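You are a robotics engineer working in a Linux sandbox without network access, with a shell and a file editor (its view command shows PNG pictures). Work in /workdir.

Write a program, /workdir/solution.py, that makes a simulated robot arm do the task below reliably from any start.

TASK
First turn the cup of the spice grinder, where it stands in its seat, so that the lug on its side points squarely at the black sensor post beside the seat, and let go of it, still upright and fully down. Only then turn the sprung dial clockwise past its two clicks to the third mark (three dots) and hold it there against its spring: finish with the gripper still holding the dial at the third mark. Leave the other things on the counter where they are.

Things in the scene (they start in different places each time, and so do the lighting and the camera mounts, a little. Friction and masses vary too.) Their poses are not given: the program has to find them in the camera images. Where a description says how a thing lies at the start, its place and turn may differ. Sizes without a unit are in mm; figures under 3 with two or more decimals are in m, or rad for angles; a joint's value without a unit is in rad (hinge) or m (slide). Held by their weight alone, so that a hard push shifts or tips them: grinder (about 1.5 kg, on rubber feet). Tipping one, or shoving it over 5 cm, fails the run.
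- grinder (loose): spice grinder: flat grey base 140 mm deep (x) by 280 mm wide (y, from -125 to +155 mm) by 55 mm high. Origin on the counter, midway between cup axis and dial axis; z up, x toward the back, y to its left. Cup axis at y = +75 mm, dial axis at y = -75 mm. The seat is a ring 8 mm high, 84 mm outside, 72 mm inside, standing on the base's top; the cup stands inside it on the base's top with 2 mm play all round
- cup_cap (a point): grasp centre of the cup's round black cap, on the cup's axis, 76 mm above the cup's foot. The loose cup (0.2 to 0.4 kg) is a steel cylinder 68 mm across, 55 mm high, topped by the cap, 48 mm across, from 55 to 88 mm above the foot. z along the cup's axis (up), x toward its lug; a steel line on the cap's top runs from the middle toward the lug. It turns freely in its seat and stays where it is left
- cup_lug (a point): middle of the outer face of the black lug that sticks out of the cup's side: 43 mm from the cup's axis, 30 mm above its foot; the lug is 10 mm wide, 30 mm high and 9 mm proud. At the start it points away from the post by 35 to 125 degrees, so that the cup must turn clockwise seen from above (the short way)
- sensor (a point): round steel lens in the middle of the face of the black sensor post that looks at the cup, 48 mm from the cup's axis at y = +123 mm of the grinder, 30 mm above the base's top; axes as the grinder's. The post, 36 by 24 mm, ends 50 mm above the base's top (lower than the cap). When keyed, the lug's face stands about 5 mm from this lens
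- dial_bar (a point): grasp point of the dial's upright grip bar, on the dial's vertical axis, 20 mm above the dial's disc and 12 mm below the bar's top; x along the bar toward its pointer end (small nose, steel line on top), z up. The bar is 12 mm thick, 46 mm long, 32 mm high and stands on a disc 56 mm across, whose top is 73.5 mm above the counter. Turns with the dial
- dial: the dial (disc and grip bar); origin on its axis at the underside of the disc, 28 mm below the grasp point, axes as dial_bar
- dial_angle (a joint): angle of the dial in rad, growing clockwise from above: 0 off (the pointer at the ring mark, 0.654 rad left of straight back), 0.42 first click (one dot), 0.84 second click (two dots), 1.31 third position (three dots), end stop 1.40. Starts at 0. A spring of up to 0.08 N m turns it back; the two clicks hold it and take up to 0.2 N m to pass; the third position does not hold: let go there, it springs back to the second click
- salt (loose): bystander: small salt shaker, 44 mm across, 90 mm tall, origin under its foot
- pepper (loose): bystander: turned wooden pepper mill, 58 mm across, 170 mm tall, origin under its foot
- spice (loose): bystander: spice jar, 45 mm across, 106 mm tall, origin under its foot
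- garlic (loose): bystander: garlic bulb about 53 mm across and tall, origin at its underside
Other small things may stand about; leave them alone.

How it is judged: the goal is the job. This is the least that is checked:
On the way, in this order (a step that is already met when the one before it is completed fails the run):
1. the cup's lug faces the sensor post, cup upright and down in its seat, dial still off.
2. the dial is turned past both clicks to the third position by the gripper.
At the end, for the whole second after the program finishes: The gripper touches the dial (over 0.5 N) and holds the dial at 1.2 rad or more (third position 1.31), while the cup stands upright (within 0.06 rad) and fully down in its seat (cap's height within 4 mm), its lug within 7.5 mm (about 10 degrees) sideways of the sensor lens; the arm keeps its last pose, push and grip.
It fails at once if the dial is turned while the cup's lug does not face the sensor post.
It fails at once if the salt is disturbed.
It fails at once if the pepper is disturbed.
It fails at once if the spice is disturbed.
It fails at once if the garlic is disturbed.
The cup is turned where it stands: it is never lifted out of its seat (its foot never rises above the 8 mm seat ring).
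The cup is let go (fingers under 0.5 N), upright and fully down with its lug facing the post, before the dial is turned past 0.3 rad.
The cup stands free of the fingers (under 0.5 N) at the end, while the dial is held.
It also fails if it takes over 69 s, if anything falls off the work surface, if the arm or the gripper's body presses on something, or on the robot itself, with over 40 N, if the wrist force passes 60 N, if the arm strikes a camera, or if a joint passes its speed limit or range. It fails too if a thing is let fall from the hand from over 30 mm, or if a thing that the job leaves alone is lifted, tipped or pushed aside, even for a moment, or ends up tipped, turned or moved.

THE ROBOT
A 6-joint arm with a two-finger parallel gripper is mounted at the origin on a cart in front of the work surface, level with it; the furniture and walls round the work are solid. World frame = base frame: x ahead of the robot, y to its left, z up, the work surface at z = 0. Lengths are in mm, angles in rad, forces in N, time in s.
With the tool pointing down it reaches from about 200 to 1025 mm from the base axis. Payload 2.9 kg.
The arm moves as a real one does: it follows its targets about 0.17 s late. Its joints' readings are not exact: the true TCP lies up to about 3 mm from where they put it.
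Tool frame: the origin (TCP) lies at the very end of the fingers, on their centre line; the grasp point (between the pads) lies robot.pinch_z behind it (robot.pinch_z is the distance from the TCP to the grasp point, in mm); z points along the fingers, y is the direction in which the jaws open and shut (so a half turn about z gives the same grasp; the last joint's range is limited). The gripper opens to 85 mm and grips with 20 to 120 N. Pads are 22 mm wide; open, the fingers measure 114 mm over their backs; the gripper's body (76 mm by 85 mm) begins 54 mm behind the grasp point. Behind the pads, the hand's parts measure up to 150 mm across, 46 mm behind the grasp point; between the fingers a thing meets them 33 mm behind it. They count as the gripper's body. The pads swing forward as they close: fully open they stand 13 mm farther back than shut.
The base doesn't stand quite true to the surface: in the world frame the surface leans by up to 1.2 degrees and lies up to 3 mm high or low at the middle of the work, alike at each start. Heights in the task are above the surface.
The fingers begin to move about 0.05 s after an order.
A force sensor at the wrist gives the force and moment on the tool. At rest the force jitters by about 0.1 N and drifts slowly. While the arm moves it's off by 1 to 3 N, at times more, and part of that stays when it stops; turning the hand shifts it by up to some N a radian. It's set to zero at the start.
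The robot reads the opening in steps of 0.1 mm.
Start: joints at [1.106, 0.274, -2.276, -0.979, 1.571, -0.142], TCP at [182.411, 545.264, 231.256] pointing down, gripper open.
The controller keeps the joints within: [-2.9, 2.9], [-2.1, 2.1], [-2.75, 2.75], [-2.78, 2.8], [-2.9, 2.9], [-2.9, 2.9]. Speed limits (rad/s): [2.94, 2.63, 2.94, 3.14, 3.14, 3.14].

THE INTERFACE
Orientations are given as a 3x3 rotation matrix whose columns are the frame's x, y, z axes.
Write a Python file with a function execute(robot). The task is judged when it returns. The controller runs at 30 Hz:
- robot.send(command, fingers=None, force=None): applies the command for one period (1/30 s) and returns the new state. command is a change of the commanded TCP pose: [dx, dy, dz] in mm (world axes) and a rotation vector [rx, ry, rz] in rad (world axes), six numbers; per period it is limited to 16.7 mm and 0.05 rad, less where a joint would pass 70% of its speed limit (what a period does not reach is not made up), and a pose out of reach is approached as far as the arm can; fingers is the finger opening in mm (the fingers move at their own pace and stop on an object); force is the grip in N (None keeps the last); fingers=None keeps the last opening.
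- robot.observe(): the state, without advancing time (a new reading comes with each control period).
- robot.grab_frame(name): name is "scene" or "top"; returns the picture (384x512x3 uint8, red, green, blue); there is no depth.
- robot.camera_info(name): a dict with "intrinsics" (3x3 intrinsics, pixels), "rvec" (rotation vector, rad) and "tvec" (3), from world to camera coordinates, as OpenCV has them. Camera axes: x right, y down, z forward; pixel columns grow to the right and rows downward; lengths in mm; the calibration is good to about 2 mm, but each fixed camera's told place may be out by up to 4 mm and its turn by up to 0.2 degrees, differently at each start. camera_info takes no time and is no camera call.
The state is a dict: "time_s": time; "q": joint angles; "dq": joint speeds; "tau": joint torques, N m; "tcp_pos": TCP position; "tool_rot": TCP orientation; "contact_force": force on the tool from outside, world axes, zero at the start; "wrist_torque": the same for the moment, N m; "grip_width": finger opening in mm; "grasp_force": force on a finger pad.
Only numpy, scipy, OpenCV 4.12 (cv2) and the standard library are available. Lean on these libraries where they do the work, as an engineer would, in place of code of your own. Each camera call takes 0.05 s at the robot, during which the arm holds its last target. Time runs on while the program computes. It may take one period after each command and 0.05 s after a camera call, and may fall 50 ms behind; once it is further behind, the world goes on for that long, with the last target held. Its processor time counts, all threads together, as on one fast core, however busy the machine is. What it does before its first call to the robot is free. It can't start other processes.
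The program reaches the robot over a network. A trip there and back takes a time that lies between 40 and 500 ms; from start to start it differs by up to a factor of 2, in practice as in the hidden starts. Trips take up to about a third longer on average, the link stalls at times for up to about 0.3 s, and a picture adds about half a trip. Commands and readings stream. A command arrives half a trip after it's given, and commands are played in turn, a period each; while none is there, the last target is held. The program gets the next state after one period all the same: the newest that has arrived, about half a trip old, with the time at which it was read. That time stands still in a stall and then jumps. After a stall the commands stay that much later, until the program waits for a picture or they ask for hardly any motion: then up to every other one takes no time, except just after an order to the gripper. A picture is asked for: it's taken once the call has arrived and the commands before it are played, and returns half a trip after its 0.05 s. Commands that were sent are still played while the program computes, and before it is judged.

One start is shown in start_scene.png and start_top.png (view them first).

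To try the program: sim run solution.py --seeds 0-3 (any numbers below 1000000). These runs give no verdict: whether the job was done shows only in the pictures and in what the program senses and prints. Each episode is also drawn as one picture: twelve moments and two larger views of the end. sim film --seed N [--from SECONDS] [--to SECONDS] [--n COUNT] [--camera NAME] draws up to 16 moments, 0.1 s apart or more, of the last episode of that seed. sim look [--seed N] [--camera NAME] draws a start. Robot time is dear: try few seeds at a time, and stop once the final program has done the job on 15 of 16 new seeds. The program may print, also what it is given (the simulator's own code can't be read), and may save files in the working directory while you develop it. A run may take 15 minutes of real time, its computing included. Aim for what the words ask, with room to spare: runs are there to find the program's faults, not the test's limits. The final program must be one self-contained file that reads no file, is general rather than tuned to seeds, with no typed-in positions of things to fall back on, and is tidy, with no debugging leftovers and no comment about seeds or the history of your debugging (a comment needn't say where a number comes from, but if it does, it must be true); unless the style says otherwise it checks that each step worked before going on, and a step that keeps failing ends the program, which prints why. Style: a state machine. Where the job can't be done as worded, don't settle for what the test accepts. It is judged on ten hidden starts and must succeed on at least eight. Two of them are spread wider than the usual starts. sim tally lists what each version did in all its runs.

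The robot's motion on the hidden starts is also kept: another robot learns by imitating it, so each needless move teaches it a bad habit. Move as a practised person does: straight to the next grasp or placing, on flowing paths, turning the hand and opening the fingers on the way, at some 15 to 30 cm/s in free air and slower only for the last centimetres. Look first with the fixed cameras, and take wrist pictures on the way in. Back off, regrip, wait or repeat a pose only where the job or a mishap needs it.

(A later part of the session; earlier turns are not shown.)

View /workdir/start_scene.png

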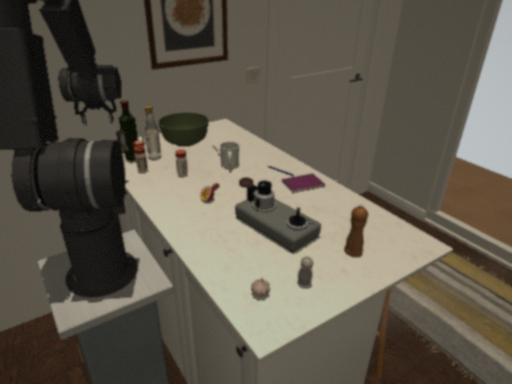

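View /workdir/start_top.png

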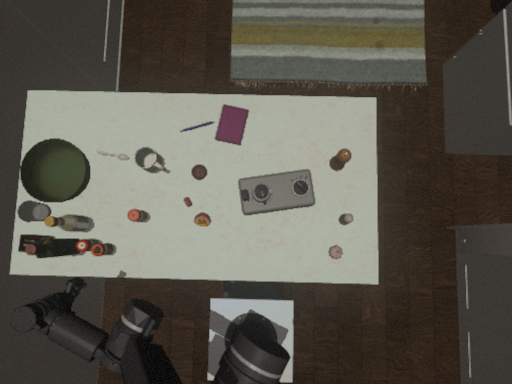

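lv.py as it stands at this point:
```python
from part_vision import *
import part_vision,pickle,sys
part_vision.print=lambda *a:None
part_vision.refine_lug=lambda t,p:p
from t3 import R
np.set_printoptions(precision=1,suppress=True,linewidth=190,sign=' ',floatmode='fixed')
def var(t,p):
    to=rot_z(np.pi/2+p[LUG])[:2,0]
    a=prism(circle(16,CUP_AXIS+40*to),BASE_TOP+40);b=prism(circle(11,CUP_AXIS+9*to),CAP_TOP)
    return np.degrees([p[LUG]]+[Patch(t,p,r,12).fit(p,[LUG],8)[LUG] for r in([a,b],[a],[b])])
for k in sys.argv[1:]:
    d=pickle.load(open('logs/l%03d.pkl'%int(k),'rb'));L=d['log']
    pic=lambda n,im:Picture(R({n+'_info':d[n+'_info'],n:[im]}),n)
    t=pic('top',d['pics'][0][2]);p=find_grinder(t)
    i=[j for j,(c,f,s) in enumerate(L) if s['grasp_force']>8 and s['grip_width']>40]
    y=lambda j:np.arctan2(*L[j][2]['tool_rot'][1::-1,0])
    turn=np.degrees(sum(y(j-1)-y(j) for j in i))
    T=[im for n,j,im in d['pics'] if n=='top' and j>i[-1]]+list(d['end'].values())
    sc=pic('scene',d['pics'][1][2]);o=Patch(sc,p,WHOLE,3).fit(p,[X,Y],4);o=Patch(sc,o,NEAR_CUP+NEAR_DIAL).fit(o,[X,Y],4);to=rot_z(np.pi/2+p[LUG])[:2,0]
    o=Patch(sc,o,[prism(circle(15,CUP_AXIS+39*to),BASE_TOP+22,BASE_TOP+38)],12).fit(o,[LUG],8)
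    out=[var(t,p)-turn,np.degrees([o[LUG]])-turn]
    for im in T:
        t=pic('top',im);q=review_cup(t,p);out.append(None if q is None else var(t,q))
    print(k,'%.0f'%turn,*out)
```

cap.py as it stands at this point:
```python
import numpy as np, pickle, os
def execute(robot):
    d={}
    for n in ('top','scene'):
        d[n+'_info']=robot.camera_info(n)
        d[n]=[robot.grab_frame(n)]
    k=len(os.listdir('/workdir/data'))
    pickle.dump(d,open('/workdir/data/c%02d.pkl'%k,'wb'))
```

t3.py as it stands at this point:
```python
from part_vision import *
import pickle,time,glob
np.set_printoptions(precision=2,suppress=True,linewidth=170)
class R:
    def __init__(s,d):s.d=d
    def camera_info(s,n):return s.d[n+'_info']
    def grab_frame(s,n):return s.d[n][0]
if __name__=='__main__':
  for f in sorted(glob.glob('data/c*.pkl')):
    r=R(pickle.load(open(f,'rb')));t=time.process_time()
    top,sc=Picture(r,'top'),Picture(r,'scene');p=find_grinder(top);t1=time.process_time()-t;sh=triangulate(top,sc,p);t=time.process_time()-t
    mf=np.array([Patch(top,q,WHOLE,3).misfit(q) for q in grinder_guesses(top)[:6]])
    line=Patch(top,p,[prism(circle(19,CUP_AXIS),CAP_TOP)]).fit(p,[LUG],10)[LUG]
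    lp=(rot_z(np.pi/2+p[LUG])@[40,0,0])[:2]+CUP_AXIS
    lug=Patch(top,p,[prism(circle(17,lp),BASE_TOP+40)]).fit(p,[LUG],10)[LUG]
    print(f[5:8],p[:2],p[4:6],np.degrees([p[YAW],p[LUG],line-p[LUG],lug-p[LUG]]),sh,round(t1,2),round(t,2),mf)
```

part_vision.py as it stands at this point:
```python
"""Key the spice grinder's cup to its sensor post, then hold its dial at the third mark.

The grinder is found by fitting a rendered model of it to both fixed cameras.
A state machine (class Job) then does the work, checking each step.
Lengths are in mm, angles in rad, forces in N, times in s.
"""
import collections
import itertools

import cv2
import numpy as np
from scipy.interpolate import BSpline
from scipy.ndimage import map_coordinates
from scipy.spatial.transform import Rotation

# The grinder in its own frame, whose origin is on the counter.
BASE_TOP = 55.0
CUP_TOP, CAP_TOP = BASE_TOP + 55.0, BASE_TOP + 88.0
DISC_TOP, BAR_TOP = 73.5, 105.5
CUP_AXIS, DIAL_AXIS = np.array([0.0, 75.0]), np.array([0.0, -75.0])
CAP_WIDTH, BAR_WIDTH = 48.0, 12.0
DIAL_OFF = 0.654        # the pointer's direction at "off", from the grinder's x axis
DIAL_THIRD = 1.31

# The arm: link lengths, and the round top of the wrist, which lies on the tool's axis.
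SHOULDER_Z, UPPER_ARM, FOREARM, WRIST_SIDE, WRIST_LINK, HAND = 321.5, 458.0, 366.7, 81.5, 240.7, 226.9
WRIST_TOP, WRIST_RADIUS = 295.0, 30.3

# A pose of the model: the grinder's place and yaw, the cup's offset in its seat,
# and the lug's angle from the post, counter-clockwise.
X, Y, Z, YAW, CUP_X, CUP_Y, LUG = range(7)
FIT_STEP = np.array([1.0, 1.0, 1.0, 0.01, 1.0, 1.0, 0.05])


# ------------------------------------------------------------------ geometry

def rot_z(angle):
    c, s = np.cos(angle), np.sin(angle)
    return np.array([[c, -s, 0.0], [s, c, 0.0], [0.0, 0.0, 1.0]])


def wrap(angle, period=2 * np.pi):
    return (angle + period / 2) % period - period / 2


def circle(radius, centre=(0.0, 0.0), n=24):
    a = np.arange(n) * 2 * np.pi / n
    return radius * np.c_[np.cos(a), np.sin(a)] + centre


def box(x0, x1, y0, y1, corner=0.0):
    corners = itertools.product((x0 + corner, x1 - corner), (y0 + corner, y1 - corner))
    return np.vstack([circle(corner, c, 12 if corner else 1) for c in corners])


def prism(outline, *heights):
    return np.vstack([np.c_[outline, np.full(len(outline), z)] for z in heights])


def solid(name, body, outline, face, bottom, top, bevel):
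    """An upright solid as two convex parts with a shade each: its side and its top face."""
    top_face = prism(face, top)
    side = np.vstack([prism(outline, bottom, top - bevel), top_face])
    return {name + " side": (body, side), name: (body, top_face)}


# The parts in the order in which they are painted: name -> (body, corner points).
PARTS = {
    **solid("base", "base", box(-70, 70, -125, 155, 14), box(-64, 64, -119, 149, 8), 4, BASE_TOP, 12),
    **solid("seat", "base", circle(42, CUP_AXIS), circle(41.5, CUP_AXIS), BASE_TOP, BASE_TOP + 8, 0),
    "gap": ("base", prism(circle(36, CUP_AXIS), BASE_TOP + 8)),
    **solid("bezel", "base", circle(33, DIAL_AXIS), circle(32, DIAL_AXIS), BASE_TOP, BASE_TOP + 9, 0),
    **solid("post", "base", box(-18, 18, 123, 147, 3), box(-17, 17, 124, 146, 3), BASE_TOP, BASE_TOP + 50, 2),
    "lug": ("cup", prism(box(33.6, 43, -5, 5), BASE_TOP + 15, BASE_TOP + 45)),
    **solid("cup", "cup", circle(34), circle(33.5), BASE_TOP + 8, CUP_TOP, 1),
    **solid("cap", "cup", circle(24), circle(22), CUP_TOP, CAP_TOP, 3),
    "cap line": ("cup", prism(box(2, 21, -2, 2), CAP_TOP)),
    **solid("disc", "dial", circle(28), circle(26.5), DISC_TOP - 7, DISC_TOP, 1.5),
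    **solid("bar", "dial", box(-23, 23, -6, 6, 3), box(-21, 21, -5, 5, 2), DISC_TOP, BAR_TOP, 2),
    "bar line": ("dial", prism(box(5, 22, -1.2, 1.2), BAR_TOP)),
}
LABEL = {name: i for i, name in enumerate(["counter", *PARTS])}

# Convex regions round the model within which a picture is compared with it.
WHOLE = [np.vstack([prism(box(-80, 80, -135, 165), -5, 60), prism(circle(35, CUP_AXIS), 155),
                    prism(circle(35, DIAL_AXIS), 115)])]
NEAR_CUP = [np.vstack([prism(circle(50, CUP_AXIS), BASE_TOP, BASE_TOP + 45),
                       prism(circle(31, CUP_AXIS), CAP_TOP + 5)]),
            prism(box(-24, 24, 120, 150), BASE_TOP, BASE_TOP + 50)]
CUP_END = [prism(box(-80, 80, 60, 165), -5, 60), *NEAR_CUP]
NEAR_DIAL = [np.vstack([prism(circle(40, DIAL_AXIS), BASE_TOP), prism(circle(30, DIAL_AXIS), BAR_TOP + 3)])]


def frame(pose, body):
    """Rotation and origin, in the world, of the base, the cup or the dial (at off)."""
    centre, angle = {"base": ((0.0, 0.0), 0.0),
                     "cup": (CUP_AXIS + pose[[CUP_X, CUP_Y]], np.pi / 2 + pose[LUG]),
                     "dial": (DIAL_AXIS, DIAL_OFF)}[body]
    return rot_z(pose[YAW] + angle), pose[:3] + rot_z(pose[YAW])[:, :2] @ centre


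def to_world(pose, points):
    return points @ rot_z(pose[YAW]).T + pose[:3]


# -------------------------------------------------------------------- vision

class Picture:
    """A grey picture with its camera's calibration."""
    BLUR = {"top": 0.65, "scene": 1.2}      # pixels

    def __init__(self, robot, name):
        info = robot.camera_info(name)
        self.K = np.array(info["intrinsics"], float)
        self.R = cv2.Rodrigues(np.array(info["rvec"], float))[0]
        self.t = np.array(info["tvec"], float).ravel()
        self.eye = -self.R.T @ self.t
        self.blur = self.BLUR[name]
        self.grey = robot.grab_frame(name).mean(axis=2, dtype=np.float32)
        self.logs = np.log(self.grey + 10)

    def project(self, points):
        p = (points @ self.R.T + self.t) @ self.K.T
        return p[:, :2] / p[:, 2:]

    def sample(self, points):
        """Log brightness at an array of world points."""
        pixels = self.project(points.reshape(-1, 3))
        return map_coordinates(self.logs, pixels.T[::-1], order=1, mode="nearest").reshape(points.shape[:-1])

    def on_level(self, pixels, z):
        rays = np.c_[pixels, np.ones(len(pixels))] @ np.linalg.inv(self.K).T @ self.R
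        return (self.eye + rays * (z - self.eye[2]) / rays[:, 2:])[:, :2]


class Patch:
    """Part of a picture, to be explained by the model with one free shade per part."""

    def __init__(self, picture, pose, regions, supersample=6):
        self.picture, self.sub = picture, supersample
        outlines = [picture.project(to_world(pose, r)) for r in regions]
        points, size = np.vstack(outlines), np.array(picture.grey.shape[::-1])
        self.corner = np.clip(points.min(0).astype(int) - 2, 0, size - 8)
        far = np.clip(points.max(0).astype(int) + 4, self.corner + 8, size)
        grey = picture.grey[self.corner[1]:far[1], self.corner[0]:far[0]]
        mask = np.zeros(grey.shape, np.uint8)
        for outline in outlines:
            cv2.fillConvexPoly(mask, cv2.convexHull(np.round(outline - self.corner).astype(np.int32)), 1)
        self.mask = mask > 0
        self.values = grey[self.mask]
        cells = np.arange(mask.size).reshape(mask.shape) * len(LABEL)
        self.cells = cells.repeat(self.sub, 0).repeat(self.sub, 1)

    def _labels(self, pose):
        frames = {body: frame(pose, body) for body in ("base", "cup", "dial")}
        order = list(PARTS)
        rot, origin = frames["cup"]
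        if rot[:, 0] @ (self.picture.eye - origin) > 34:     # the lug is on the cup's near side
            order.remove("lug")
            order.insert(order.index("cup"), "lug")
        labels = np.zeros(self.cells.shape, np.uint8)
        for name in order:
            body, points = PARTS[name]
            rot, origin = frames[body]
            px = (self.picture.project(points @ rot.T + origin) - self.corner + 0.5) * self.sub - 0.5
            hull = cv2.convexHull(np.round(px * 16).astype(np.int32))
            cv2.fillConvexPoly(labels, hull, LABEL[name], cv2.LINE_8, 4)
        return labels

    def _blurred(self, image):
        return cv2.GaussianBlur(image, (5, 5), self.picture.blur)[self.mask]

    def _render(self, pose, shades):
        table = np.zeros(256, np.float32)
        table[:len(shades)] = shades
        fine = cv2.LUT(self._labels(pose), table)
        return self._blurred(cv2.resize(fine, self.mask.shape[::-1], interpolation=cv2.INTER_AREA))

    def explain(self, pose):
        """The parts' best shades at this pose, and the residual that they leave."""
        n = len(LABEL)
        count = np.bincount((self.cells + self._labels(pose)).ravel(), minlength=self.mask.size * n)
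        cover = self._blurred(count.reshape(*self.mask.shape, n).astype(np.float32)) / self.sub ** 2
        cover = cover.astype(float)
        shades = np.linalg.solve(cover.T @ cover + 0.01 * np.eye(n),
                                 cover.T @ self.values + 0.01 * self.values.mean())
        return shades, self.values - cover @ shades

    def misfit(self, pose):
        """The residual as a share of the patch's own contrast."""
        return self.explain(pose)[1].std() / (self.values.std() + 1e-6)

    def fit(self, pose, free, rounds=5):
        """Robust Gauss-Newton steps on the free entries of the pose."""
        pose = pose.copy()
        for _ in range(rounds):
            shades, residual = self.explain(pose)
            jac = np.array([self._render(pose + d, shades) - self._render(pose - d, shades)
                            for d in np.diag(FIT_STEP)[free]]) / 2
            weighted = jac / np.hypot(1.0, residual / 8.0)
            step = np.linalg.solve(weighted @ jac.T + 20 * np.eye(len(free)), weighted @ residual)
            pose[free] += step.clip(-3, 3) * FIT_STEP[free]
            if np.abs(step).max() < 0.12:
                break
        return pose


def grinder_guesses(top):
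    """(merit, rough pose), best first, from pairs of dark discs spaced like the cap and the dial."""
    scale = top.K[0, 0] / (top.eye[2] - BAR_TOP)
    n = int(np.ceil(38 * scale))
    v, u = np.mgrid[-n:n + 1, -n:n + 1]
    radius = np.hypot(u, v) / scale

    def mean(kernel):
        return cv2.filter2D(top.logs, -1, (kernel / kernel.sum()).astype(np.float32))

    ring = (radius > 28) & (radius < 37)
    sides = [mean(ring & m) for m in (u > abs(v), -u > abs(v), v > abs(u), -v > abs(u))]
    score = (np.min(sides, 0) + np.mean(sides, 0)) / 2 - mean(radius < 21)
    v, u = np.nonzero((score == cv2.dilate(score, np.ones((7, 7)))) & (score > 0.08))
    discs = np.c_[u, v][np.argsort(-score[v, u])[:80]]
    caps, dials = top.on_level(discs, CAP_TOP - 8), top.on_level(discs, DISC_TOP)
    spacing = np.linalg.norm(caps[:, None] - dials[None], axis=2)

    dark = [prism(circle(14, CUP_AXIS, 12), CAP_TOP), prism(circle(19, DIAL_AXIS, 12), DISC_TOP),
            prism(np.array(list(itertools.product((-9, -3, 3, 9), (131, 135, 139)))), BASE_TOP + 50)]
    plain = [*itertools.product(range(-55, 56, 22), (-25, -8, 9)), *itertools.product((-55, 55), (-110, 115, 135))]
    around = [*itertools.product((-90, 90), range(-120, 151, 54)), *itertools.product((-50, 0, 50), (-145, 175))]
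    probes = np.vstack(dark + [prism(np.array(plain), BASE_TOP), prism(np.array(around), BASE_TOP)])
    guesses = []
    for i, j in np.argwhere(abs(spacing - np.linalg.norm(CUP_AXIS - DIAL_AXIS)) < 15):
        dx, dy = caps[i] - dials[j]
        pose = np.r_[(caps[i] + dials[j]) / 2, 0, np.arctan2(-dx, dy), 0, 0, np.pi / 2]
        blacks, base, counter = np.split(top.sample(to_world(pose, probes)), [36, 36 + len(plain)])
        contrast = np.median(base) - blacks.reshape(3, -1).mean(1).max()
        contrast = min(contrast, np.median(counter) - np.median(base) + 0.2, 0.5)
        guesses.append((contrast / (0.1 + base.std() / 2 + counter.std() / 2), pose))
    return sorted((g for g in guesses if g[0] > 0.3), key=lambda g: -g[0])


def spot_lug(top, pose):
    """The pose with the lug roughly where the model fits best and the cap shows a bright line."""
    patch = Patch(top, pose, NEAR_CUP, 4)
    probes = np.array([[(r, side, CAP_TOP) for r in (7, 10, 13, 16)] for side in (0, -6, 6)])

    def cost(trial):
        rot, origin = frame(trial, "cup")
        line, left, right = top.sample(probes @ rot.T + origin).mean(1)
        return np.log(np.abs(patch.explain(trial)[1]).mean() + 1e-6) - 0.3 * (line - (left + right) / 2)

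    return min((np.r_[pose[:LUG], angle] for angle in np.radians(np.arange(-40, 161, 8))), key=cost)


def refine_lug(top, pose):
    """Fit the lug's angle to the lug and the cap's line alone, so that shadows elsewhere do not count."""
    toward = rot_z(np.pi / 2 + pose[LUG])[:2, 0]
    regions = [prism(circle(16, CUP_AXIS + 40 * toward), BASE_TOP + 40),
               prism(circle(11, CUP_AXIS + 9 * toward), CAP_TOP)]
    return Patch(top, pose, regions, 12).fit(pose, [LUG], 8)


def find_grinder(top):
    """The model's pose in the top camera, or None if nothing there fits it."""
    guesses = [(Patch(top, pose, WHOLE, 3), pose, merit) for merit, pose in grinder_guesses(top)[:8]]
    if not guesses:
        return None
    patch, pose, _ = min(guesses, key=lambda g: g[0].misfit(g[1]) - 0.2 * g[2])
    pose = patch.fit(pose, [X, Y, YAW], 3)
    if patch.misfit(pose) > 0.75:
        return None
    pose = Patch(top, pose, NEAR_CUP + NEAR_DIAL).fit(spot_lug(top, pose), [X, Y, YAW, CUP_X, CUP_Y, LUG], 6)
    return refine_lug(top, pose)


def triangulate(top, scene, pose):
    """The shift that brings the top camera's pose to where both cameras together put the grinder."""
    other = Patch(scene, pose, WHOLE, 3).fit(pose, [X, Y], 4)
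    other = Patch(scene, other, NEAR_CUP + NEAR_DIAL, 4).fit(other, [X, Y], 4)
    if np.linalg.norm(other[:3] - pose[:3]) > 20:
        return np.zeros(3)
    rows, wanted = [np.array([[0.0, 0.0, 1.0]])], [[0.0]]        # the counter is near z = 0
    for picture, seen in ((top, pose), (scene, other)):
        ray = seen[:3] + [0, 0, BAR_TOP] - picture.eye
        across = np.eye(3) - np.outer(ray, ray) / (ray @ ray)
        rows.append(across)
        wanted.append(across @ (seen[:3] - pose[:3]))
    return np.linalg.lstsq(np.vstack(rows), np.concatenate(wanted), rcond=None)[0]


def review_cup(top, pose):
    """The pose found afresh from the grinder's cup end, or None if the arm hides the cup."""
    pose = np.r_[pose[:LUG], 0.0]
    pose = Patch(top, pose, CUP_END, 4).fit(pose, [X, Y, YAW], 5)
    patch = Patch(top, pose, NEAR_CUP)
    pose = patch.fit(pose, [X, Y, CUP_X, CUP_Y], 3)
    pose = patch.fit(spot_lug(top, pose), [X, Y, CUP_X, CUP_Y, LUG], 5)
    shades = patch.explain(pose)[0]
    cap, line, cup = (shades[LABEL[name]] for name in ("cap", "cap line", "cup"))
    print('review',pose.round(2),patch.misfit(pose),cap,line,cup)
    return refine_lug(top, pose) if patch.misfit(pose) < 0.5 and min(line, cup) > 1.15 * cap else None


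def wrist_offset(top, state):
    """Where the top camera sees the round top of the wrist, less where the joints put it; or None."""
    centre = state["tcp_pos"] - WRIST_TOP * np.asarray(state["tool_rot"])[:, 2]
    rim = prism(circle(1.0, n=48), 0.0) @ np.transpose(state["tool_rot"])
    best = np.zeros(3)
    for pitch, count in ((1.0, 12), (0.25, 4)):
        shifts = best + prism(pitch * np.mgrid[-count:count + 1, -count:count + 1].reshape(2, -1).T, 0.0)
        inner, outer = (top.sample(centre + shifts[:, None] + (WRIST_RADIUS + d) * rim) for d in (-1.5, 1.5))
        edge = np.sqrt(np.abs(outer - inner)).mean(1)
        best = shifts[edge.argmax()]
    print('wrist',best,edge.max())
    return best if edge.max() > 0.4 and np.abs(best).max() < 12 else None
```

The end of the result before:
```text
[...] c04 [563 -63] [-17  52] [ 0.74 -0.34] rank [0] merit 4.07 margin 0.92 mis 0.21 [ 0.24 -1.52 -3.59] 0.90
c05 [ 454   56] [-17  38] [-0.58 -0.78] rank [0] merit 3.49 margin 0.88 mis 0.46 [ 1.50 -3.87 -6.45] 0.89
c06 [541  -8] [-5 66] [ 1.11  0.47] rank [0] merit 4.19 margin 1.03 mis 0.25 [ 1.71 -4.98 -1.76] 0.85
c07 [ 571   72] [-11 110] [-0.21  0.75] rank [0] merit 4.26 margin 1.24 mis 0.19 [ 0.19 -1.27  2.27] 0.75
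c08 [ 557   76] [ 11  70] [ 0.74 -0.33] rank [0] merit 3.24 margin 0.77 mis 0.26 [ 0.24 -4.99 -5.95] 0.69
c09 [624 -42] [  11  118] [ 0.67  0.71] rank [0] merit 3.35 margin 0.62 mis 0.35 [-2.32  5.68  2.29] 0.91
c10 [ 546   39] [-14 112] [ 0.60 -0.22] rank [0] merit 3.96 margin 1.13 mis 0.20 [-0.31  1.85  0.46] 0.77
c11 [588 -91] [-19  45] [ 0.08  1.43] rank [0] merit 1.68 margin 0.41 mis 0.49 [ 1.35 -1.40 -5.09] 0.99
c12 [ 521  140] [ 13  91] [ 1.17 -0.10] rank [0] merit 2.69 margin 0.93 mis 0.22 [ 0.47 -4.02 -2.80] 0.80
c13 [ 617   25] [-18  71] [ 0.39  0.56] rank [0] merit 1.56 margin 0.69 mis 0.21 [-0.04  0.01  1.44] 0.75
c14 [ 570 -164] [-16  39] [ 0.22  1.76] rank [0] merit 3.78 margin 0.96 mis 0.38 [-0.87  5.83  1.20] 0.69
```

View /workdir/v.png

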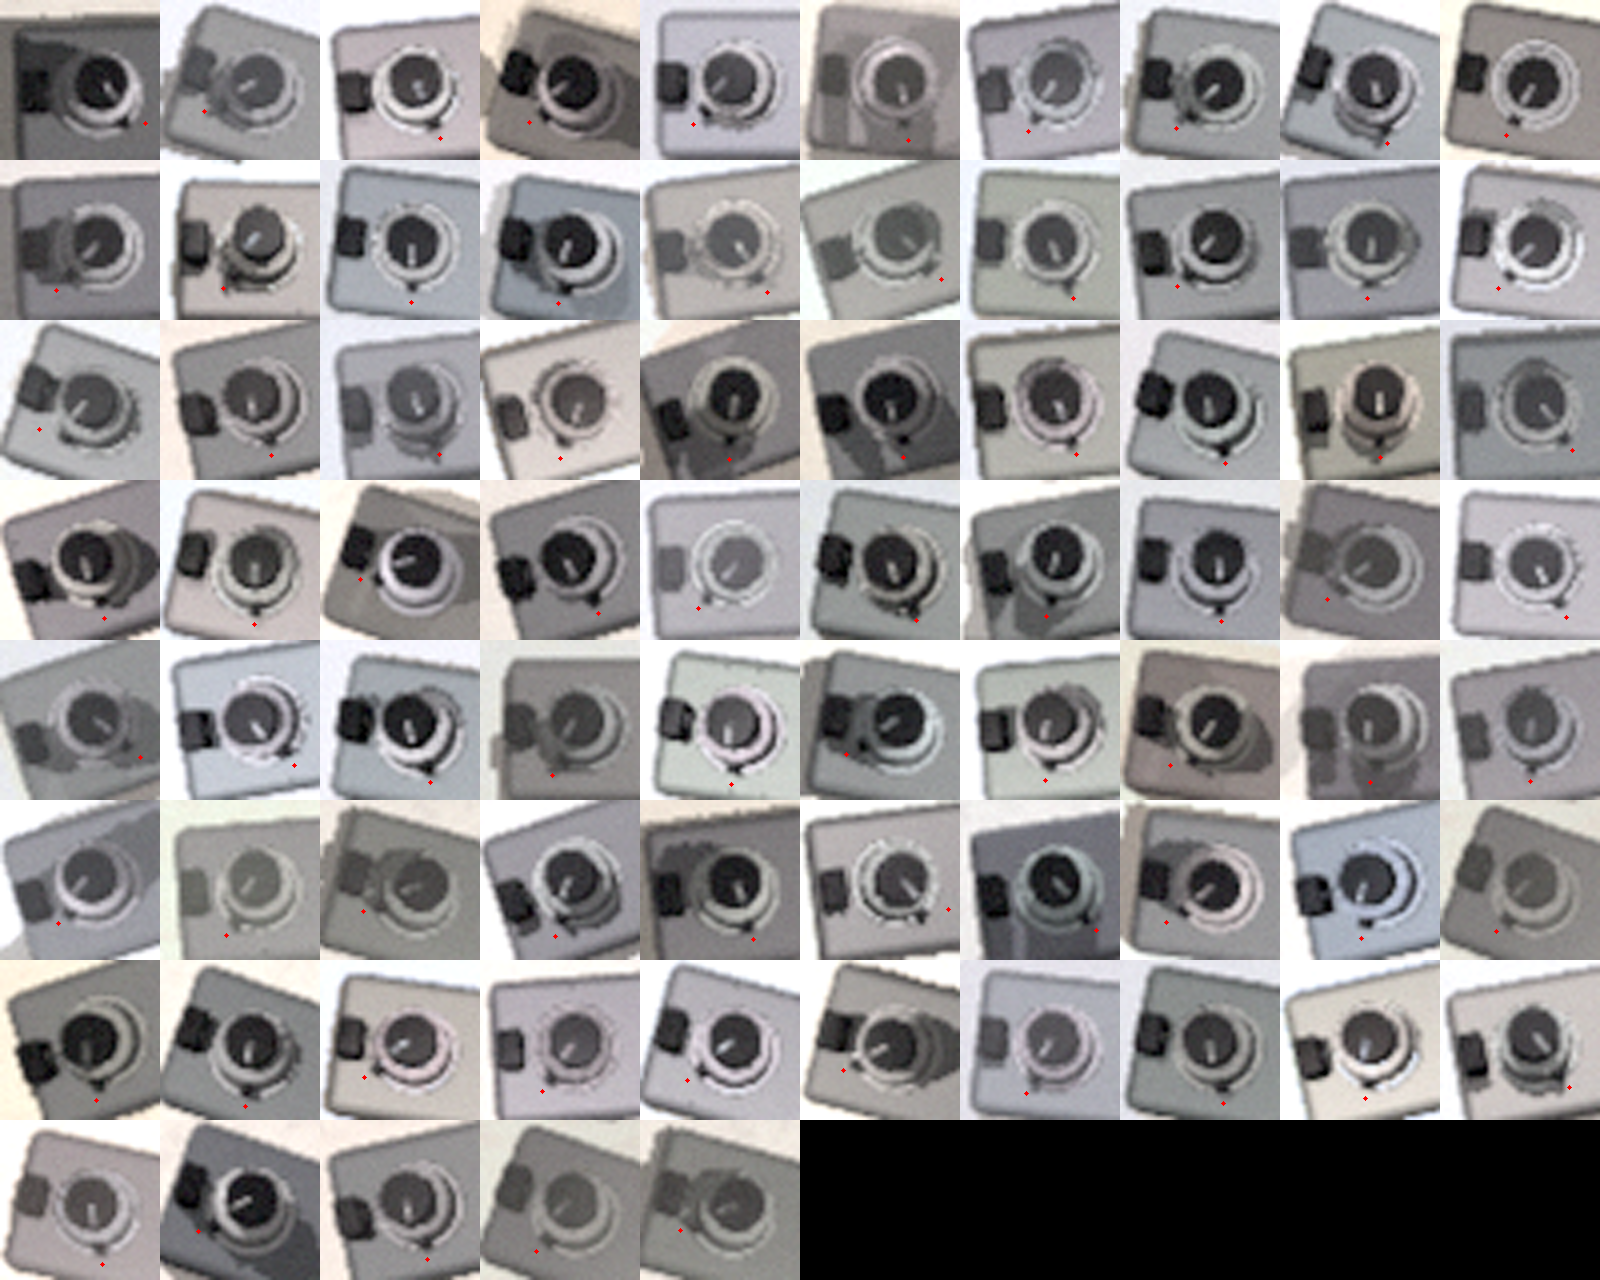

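```bash
cd /workdir; python3 - <<'E'
s=open('part_vision.py').read()
def rep(a,b):
    global s
    assert a in s,a
    s=s.replace(a,b)
rep('''*PARTS])}
''','''*PARTS])}
LABEL["lug"] = LABEL["cap"]     # the same black
''')
rep('''    pose = Patch(top, pose, NEAR_CUP + NEAR_DIAL).fit(spot_lug''','''    patch = Patch(top, pose, NEAR_CUP + NEAR_DIAL)
    pose = patch.fit(pose, [X, Y, YAW, CUP_X, CUP_Y], 2)
    pose = patch.fit(spot_lug''')
open('part_vision.py','w').write(s)
E
OMP_NUM_THREADS=1 python3 lk.py | sed 's/rank.*mis//' | paste - - ; python3 lv.py 0 1 $(seq 4 14)
```

View /workdir/v.png

```text
20 [606 -97] [   0  127] [-0.82  2.39]  0.55 [-0.83  9.49  8.52] 0.89	21 [527 -46] [-19  42] [ 0.26 -1.49]  0.44 [ 3.16 -0.66 -2.43] 0.85
22 [565 -47] [   4  108] [ 0.09 -2.71]  0.40 [ 1.31 -2.20 -3.96] 0.88	23 [ 594   96] [-18  53] [ 1.76 -1.49]  0.41 [ 0.77 -3.58 -4.56] 0.94
24 [ 511   65] [  0  46] [ 1.59  0.49]  0.36 [  0.57 -10.35  -6.01] 0.84	25 [ 445 -103] [ -7 107] [ 1.14 -0.53]  0.60 [-2.32  2.81  4.71] 0.91
26 [466 -54] [  7  52] [ 3.26 -1.51]  0.33 [ 1.14 -3.14 -4.44] 0.91	27 [451 -33] [-9 53] [ 1.44 -2.28]  0.33 [ 0.54 -0.15  3.16] 0.89
28 [536  -1] [-18 120] [ 0.66 -0.62]  0.46 [-0.72  2.29  0.38] 0.75	29 [405 -33] [-11  72] [ 1.33 -0.04]  0.24 [ 0.09 -0.32 -0.15] 0.82
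30 [466 -94] [  1  48] [-0.27 -0.12]  0.49 [-0.22 -0.48 -0.17] 0.77	31 [625 -29] [-3 51] [ 0.92 -2.49]  0.54 [ 3.96 -0.05 -3.12] 0.95
32 [444 -12] [-8 95] [ 2.31 -0.13]  0.28 [-0.14  0.61  1.07] 0.80	33 [ 579   67] [-11  86] [ 1.39  0.48]  0.36 [ 0.50 -0.87  2.06] 0.83
34 [505 -50] [   7  116] [-0.40 -0.21]  0.26 [-1.13  2.70  3.57] 0.86	35 [553 -94] [  16  115] [ 0.79 -4.29]  0.30 [ 1.15 -6.81 -2.78] 0.98
36 [427  -8] [ -5 112] [ 2.70 -0.01]  0.37 [ 0.10  0.20 -0.44] 0.83	37 [620 -77] [  6  41] [ 0.08 -2.72]  0.32 [ 2.01 -7.03 -8.84] 0.81
38 [ 475 -111] [  4  82] [ 2.90  1.05]  0.33 [ 2.27 -7.41 -2.14] 0.89	39 [466 -37] [-8 57] [ 1.24 -0.14]  0.34 [ 0.43 -3.70 -1.47] 0.89
40 [ 533   14] [-20  66] [ 1.26  2.31]  0.39 [ 2.42 -6.53 -2.14] 0.96	41 [ 488  134] [ 12  91] [ 2.84 -0.76]  0.40 [ 0.77 -2.01 -2.93] 0.83
42 [ 589   44] [   5  107] [ 1.88  0.16]  0.48 [-0.10  0.09 -2.66] 0.85	43 [ 469 -124] [ 13  60] [-0.49 -2.59]  0.31 [-1.88  3.76  3.52] 0.50
44 [ 547 -109] [ 18  67] [-0.54  1.57]  0.53 [ 0.49 -0.64 -3.17] 0.89	45 [ 436   71] [ 12  84] [ 1.37 -1.12]  0.55 [ 1.28 -3.55 -4.39] 0.90
46 [488 -37] [   4  105] [ 3.04 -0.11]  0.30 [-0.80  2.00 -1.11] 0.68	47 [ 621   77] [-15 114] [ 1.54  0.91]  0.27 [  1.05 -10.74  -2.46] 0.52
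48 [606 -90] [  8  84] [ 1.99 -1.48]  0.49 [-0.48  0.71  3.85] 0.70	49 [ 445 -102] [   1  123] [ 0.68 -2.01]  0.36 [-0.14  0.87 -3.05] 0.86
50 [ 555  110] [ 16  84] [ 0.56  0.93]  0.43 [ 2.33 -4.81 -3.81] 0.93	51 [559  -7] [-14  99] [ 2.19 -2.60]  0.29 [ 0.54 -1.93 -3.49] 0.87
52 [565 -38] [-20  33] [ 1.62 -1.22]  0.42 [ 2.68 -3.45 -0.80] 0.91	53 [ 478  132] [ 15  98] [ 1.16 -0.21]  0.39 [ 0.09  0.31 -2.38] 0.92
54 [ 438 -103] [  2  46] [ 1.52 -2.54]  0.36 [ 0.77 -3.58  1.70] 0.85	55 [ 526  142] [-10 120] [ 2.78 -0.30]  0.47 [-2.41  2.82  0.13] 0.76
56 [628  -2] [  9  68] [ 1.05 -2.85]  0.47 [ 0.20 -0.92 -4.09] 0.47	57 [ 592 -131] [ -8 101] [ 2.33  0.14]  0.30 [ 0.69 -3.14  2.71] 0.46
58 [ 490   54] [-14  48] [-0.93 -2.11]  0.32 [-1.52  4.01 -0.01] 0.48	59 [ 451   22] [ -5 122] [ 1.79 -3.22]  0.31 [-0.00 -0.86 -1.53] 0.69
60 [504 -85] [  18  122] [ 2.18  1.31]  0.55 [ 0.30 -0.29 -2.34] 0.65	61 [ 435   76] [   8  119] [ 0.98  0.26]  0.29 [ 2.06 -3.53  1.10] 0.63
62 [ 580  113] [-10 113] [ 1.88 -0.31]  0.30 [ 0.97 -6.46 -1.49] 0.65	63 [ 561   88] [-1 61] [ 2.42 -3.35]  0.42 [ 1.34 -1.62  2.91] 0.89
64 [ 501   80] [-9 93] [ 1.82 -0.47]  0.35 [ 0.84 -6.28 -5.07] 0.85	65 [559 -74] [-12  39] [ 1.18 -2.12]  0.48 [ 0.51 -0.24  0.87] 0.62
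66 [ 570   82] [  4  76] [ 0.69  0.44]  0.37 [ 1.06 -6.11 -3.65] 0.64	67 [ 523 -130] [-10  69] [ 1.60  0.22]  0.42 [ 3.37 -7.43 -4.77] 0.97
68 [ 527  147] [  2  80] [ 1.11 -1.68]  0.50 [ 1.28 -0.73  0.38] 0.78	69 [ 617   18] [  9  77] [ 1.49 -0.01]  0.31 [-0.08  1.84  2.82] 0.67
70 [ 543   99] [ 17  34] [ 2.52 -2.95]  0.40 [ 0.29 -1.18 -1.52] 0.87	71 [621  -3] [  4  55] [ 0.79 -1.12]  0.35 [ 0.45 -3.10  0.97] 0.81
72 [ 545 -149] [-17  39] [ 0.10 -2.47]  0.37 [-1.21  3.51  1.22] 0.96	73 [ 497   81] [ 18  50] [ 0.37 -2.42]  0.57 [ 2.25 -8.60 -1.87] 0.84
74 [533 -96] [   5  104] [ 0.94  2.59]  0.44 [-1.75  5.34  7.84] 0.84	75 [ 418 -147] [   6  138] [ 1.61 -0.23]  0.44 [ 5.48  4.04  6.12] 0.90
76 [ 630   16] [   7  124] [-2.94 -1.04]  0.38 [-0.13  0.88  3.99] 0.89	77 [ 461    2] [-8 44] [-0.48 -0.73]  0.42 [-2.79  4.54  4.42] 0.82
78 [ 469  167] [ 12  65] [ 1.12  0.01]  0.27 [ 0.08 -1.25 -1.49] 0.79	79 [ 580   29] [-21  72] [ 1.89  1.14]  0.27 [ 0.49 -2.88  0.47] 0.55
c00 [ 468  199] [ 18  72] [ 0.03  0.88]  0.21 [-1.00  3.57  0.23] 0.84	c01 [ 607    3] [-20 102] [-0.56  0.47]  0.28 [ 1.22 -5.37 -5.83] 0.59
c02 [571 -15] [-9 41] [-0.70  0.13]  0.25 [-0.21  1.63 -0.68] 0.73	c03 [551 -81] [  3  51] [-0.05  0.16]  0.24 [ 0.25 -0.62 -3.13] 0.69
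c04 [563 -63] [-17  51] [ 0.76 -0.29]  0.21 [ 0.44 -1.05 -3.49] 0.70	c05 [ 454   56] [-17  39] [-0.55 -0.79]  0.46 [ 1.18 -3.75 -6.60] 0.52
c06 [541  -9] [-5 65] [ 1.28  0.55]  0.25 [ 2.31 -4.04 -1.28] 0.50	c07 [ 571   72] [-11 109] [-0.22  0.75]  0.19 [ 0.50 -1.02  2.54] 0.50
c08 [ 557   76] [ 11  70] [ 0.50 -0.06]  0.26 [ 0.61 -4.34  2.03] 0.78	c09 [624 -42] [  11  118] [ 0.55  0.62]  0.35 [-2.55  4.77  1.86] 0.84
c10 [ 546   39] [-14 112] [ 0.64 -0.28]  0.20 [-0.33  1.65  0.43] 0.46	c11 [588 -90] [-19  45] [ 0.09  1.45]  0.49 [ 1.40 -1.15  2.67] 0.52
c12 [ 521  140] [ 13  91] [ 1.19 -0.12]  0.22 [ 0.71 -3.82 -2.50] 0.47	c13 [ 617   25] [-18  71] [ 0.52  0.60]  0.21 [ 0.05  0.12  1.36] 0.50
c14 [ 570 -164] [-16  39] [ 0.10  1.87]  0.38 [-0.74  6.28  1.06] 0.84	
0 102 [ 0.0 -0.2  1.0 -5.6] [-2.7] [ 2.5  2.8  3.6  2.2] [ 1.1  1.7  1.7  0.7]
1 117 [ 0.5  0.8 -1.8  5.6] [ 1.3] [ 1.3  1.4  3.9 -7.5] [ 2.5  2.2  4.3 -6.5]
4 51 [ 0.4  0.1  0.5 -0.6] [-0.6] [ 0.3  0.3  0.2  0.5] [ 0.6  0.6  0.7  1.4] None
5 40 [ 0.1  0.7  0.2  2.5] [-7.3] [ 0.6 -0.0  0.5 -1.2] [-0.3 -0.8 -0.3 -2.8] None
6 51 [ 0.3  0.5  1.0 -0.7] [-3.2] [ 0.6  0.7  0.8 -0.1] [ 1.1  1.2  1.4 -0.1] None
7 42 [-5.8 -3.8 -2.6 -7.7] [-5.7] None None
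8 42 [-5.1 -3.2 -2.0 -7.1] [-5.1] None None
9 65 [-0.1  0.0  2.4 -4.0] [-5.9] [-1.5 -2.0 -1.3 -7.8] [-0.3 -1.6 -0.2 -8.5]
10 109 [ 0.4  0.3  0.7 -0.7] [ 4.5] [-2.4 -2.4 -2.0 -3.5] [-2.5 -2.4 -2.0 -3.1]
11 69 [ 1.2  0.9  1.5 -3.5] [ 7.3] [-2.6 -2.3 -2.3 -1.4] [ 0.2  0.1  0.1  0.1]
12 117 [ 0.8  1.1 -1.6  5.9] [ 1.4] [-0.3 -0.2  2.5 -7.5] [ 2.8  2.9  4.9 -6.6]
13 111 [ 0.8  0.8  0.4  2.3] [-0.5] [ 1.9  2.7  3.2  1.0] [ 4.0  3.8  4.0  1.8]
14 45 [ 0.5  0.6  2.0 -0.6] [-3.3] [ 3.0  2.9  3.8 -1.2] None
```

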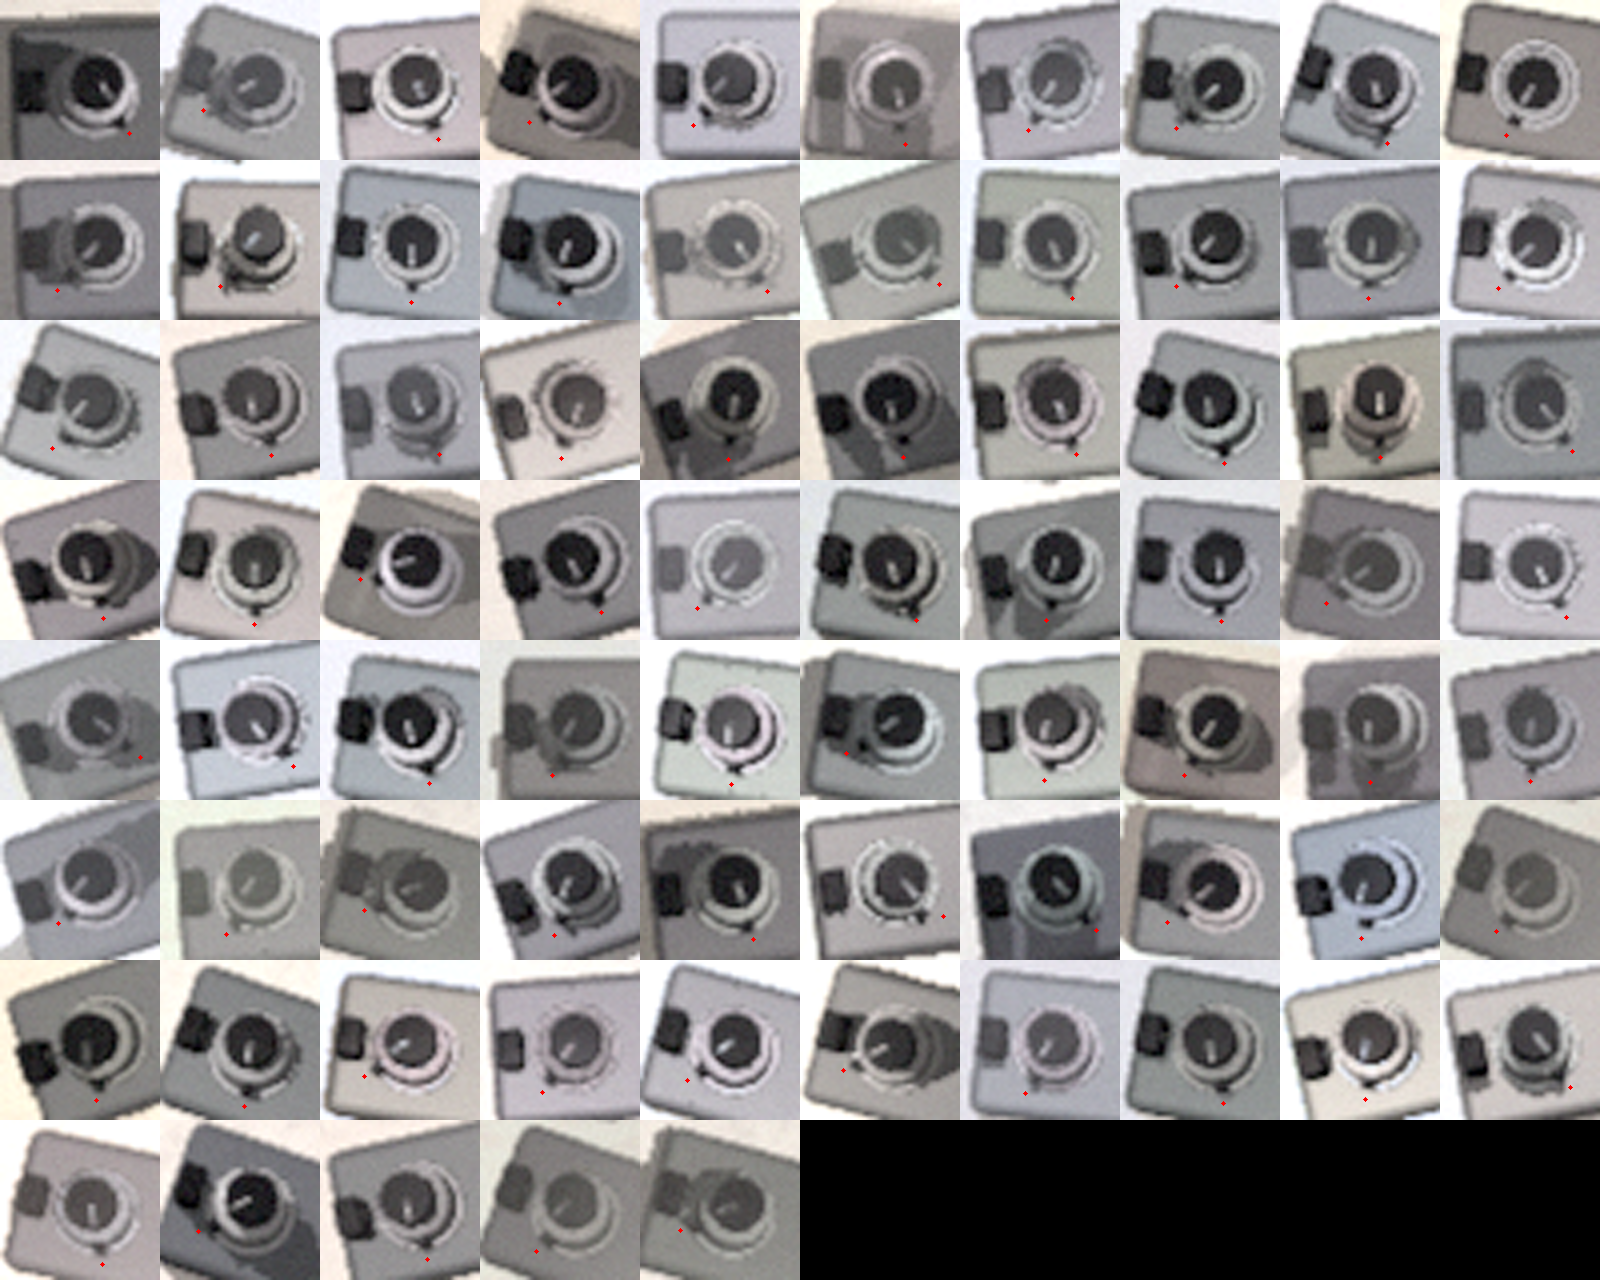

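```bash
cd /workdir; for s in 75 67 20 40; do sim run cap.py --seeds $s | grep seed; done; cat > dbg.py <<'E'
from part_vision import *
import pickle,sys
from t3 import R
np.set_printoptions(precision=2,suppress=True,linewidth=220)
info=pickle.load(open('data/c00.pkl','rb'))['top_info'];cols=[]
T=[Picture(R(pickle.load(open('data/c%d.pkl'%k,'rb'))),'top') for k in(15,16,17,18)]+[Picture(R({'top_info':info,'top':[cv2.imread('looks/%d.png'%k)]}),'top') for k in(75,67)]
for t in T:
    p=find_grinder(t);P=Patch(t,p,NEAR_CUP,4);A=np.degrees(p[LUG]).round()+np.arange(-32,33,4)
    print(p,np.degrees(p[LUG]),np.array([np.abs(P.explain(np.r_[p[:LUG],np.radians(a)])[1]).mean() for a in A]))
    m=t.grey.copy();h,w=P.mask.shape;m[P.corner[1]:P.corner[1]+h,P.corner[0]:P.corner[0]+w][P.mask]-=P.explain(p)[1]
    c=t.project(to_world(p,np.array([[0,90,100.]])))[0].astype(int)
    cols.append(np.vstack([cv2.resize((255*(im[c[1]-18:c[1]+18,c[0]-21:c[0]+21]/160).clip(0,1)).astype(np.uint8),None,fx=7,fy=7,interpolation=cv2.INTER_NEAREST) for im in(t.grey,m)]))
cv2.imwrite('v.png',np.hstack(cols))
E
python3 dbg.py
```

View /workdir/v.png

```text
seed 75: ran (1.82 s)
seed 67: ran (1.72 s)
seed 20: ran (1.77 s)
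seed 40: ran (1.73 s)
[ 454.33 -160.03    0.      0.14    1.36    0.12    2.07] 118.36361195084663 [10.95 10.72 10.59 10.5  10.05  9.71  9.29  8.88  8.58  8.65  9.13  9.65 10.13 10.53 10.86 10.98 10.92]
[ 555.55 -110.44    0.     -0.14    0.92    0.65    1.16] 66.69181647295561 [11.91 12.12 11.92 12.   11.6  11.21 10.88 10.73 10.81 11.03 11.3  11.51 11.7  11.84 11.88 12.01 12.19]
[ 624.63 -112.64    0.      0.     -1.05    2.91    2.21] 126.40425774167846 [15.12 15.25 15.27 15.21 14.85 14.41 13.89 13.47 13.17 13.23 13.64 14.3  14.9  15.15 15.45 15.47 15.66]
[553.79  32.86   0.    -0.31   0.1    0.86   1.15] 65.81276129771827 [8.79 8.93 8.81 8.57 8.17 7.83 7.36 7.03 6.81 7.09 7.31 7.69 8.08 8.25 8.51 8.61 8.65]
[ 417.86 -147.19    0.      0.11    1.61   -0.23    2.41] 137.87805931674987 [13.03 12.71 12.47 12.17 12.04 12.38 12.69 12.9  12.97 13.16 13.34 13.23 13.34 13.54 13.47 13.55 13.68]
[ 523.5  -129.92    0.     -0.17    1.6     0.22    1.2 ] 68.76792379690566 [12.78 12.76 12.84 12.71 12.5  12.35 12.02 12.01 12.05 12.21 12.49 12.68 12.92 12.9  12.95 12.99 12.96]
```

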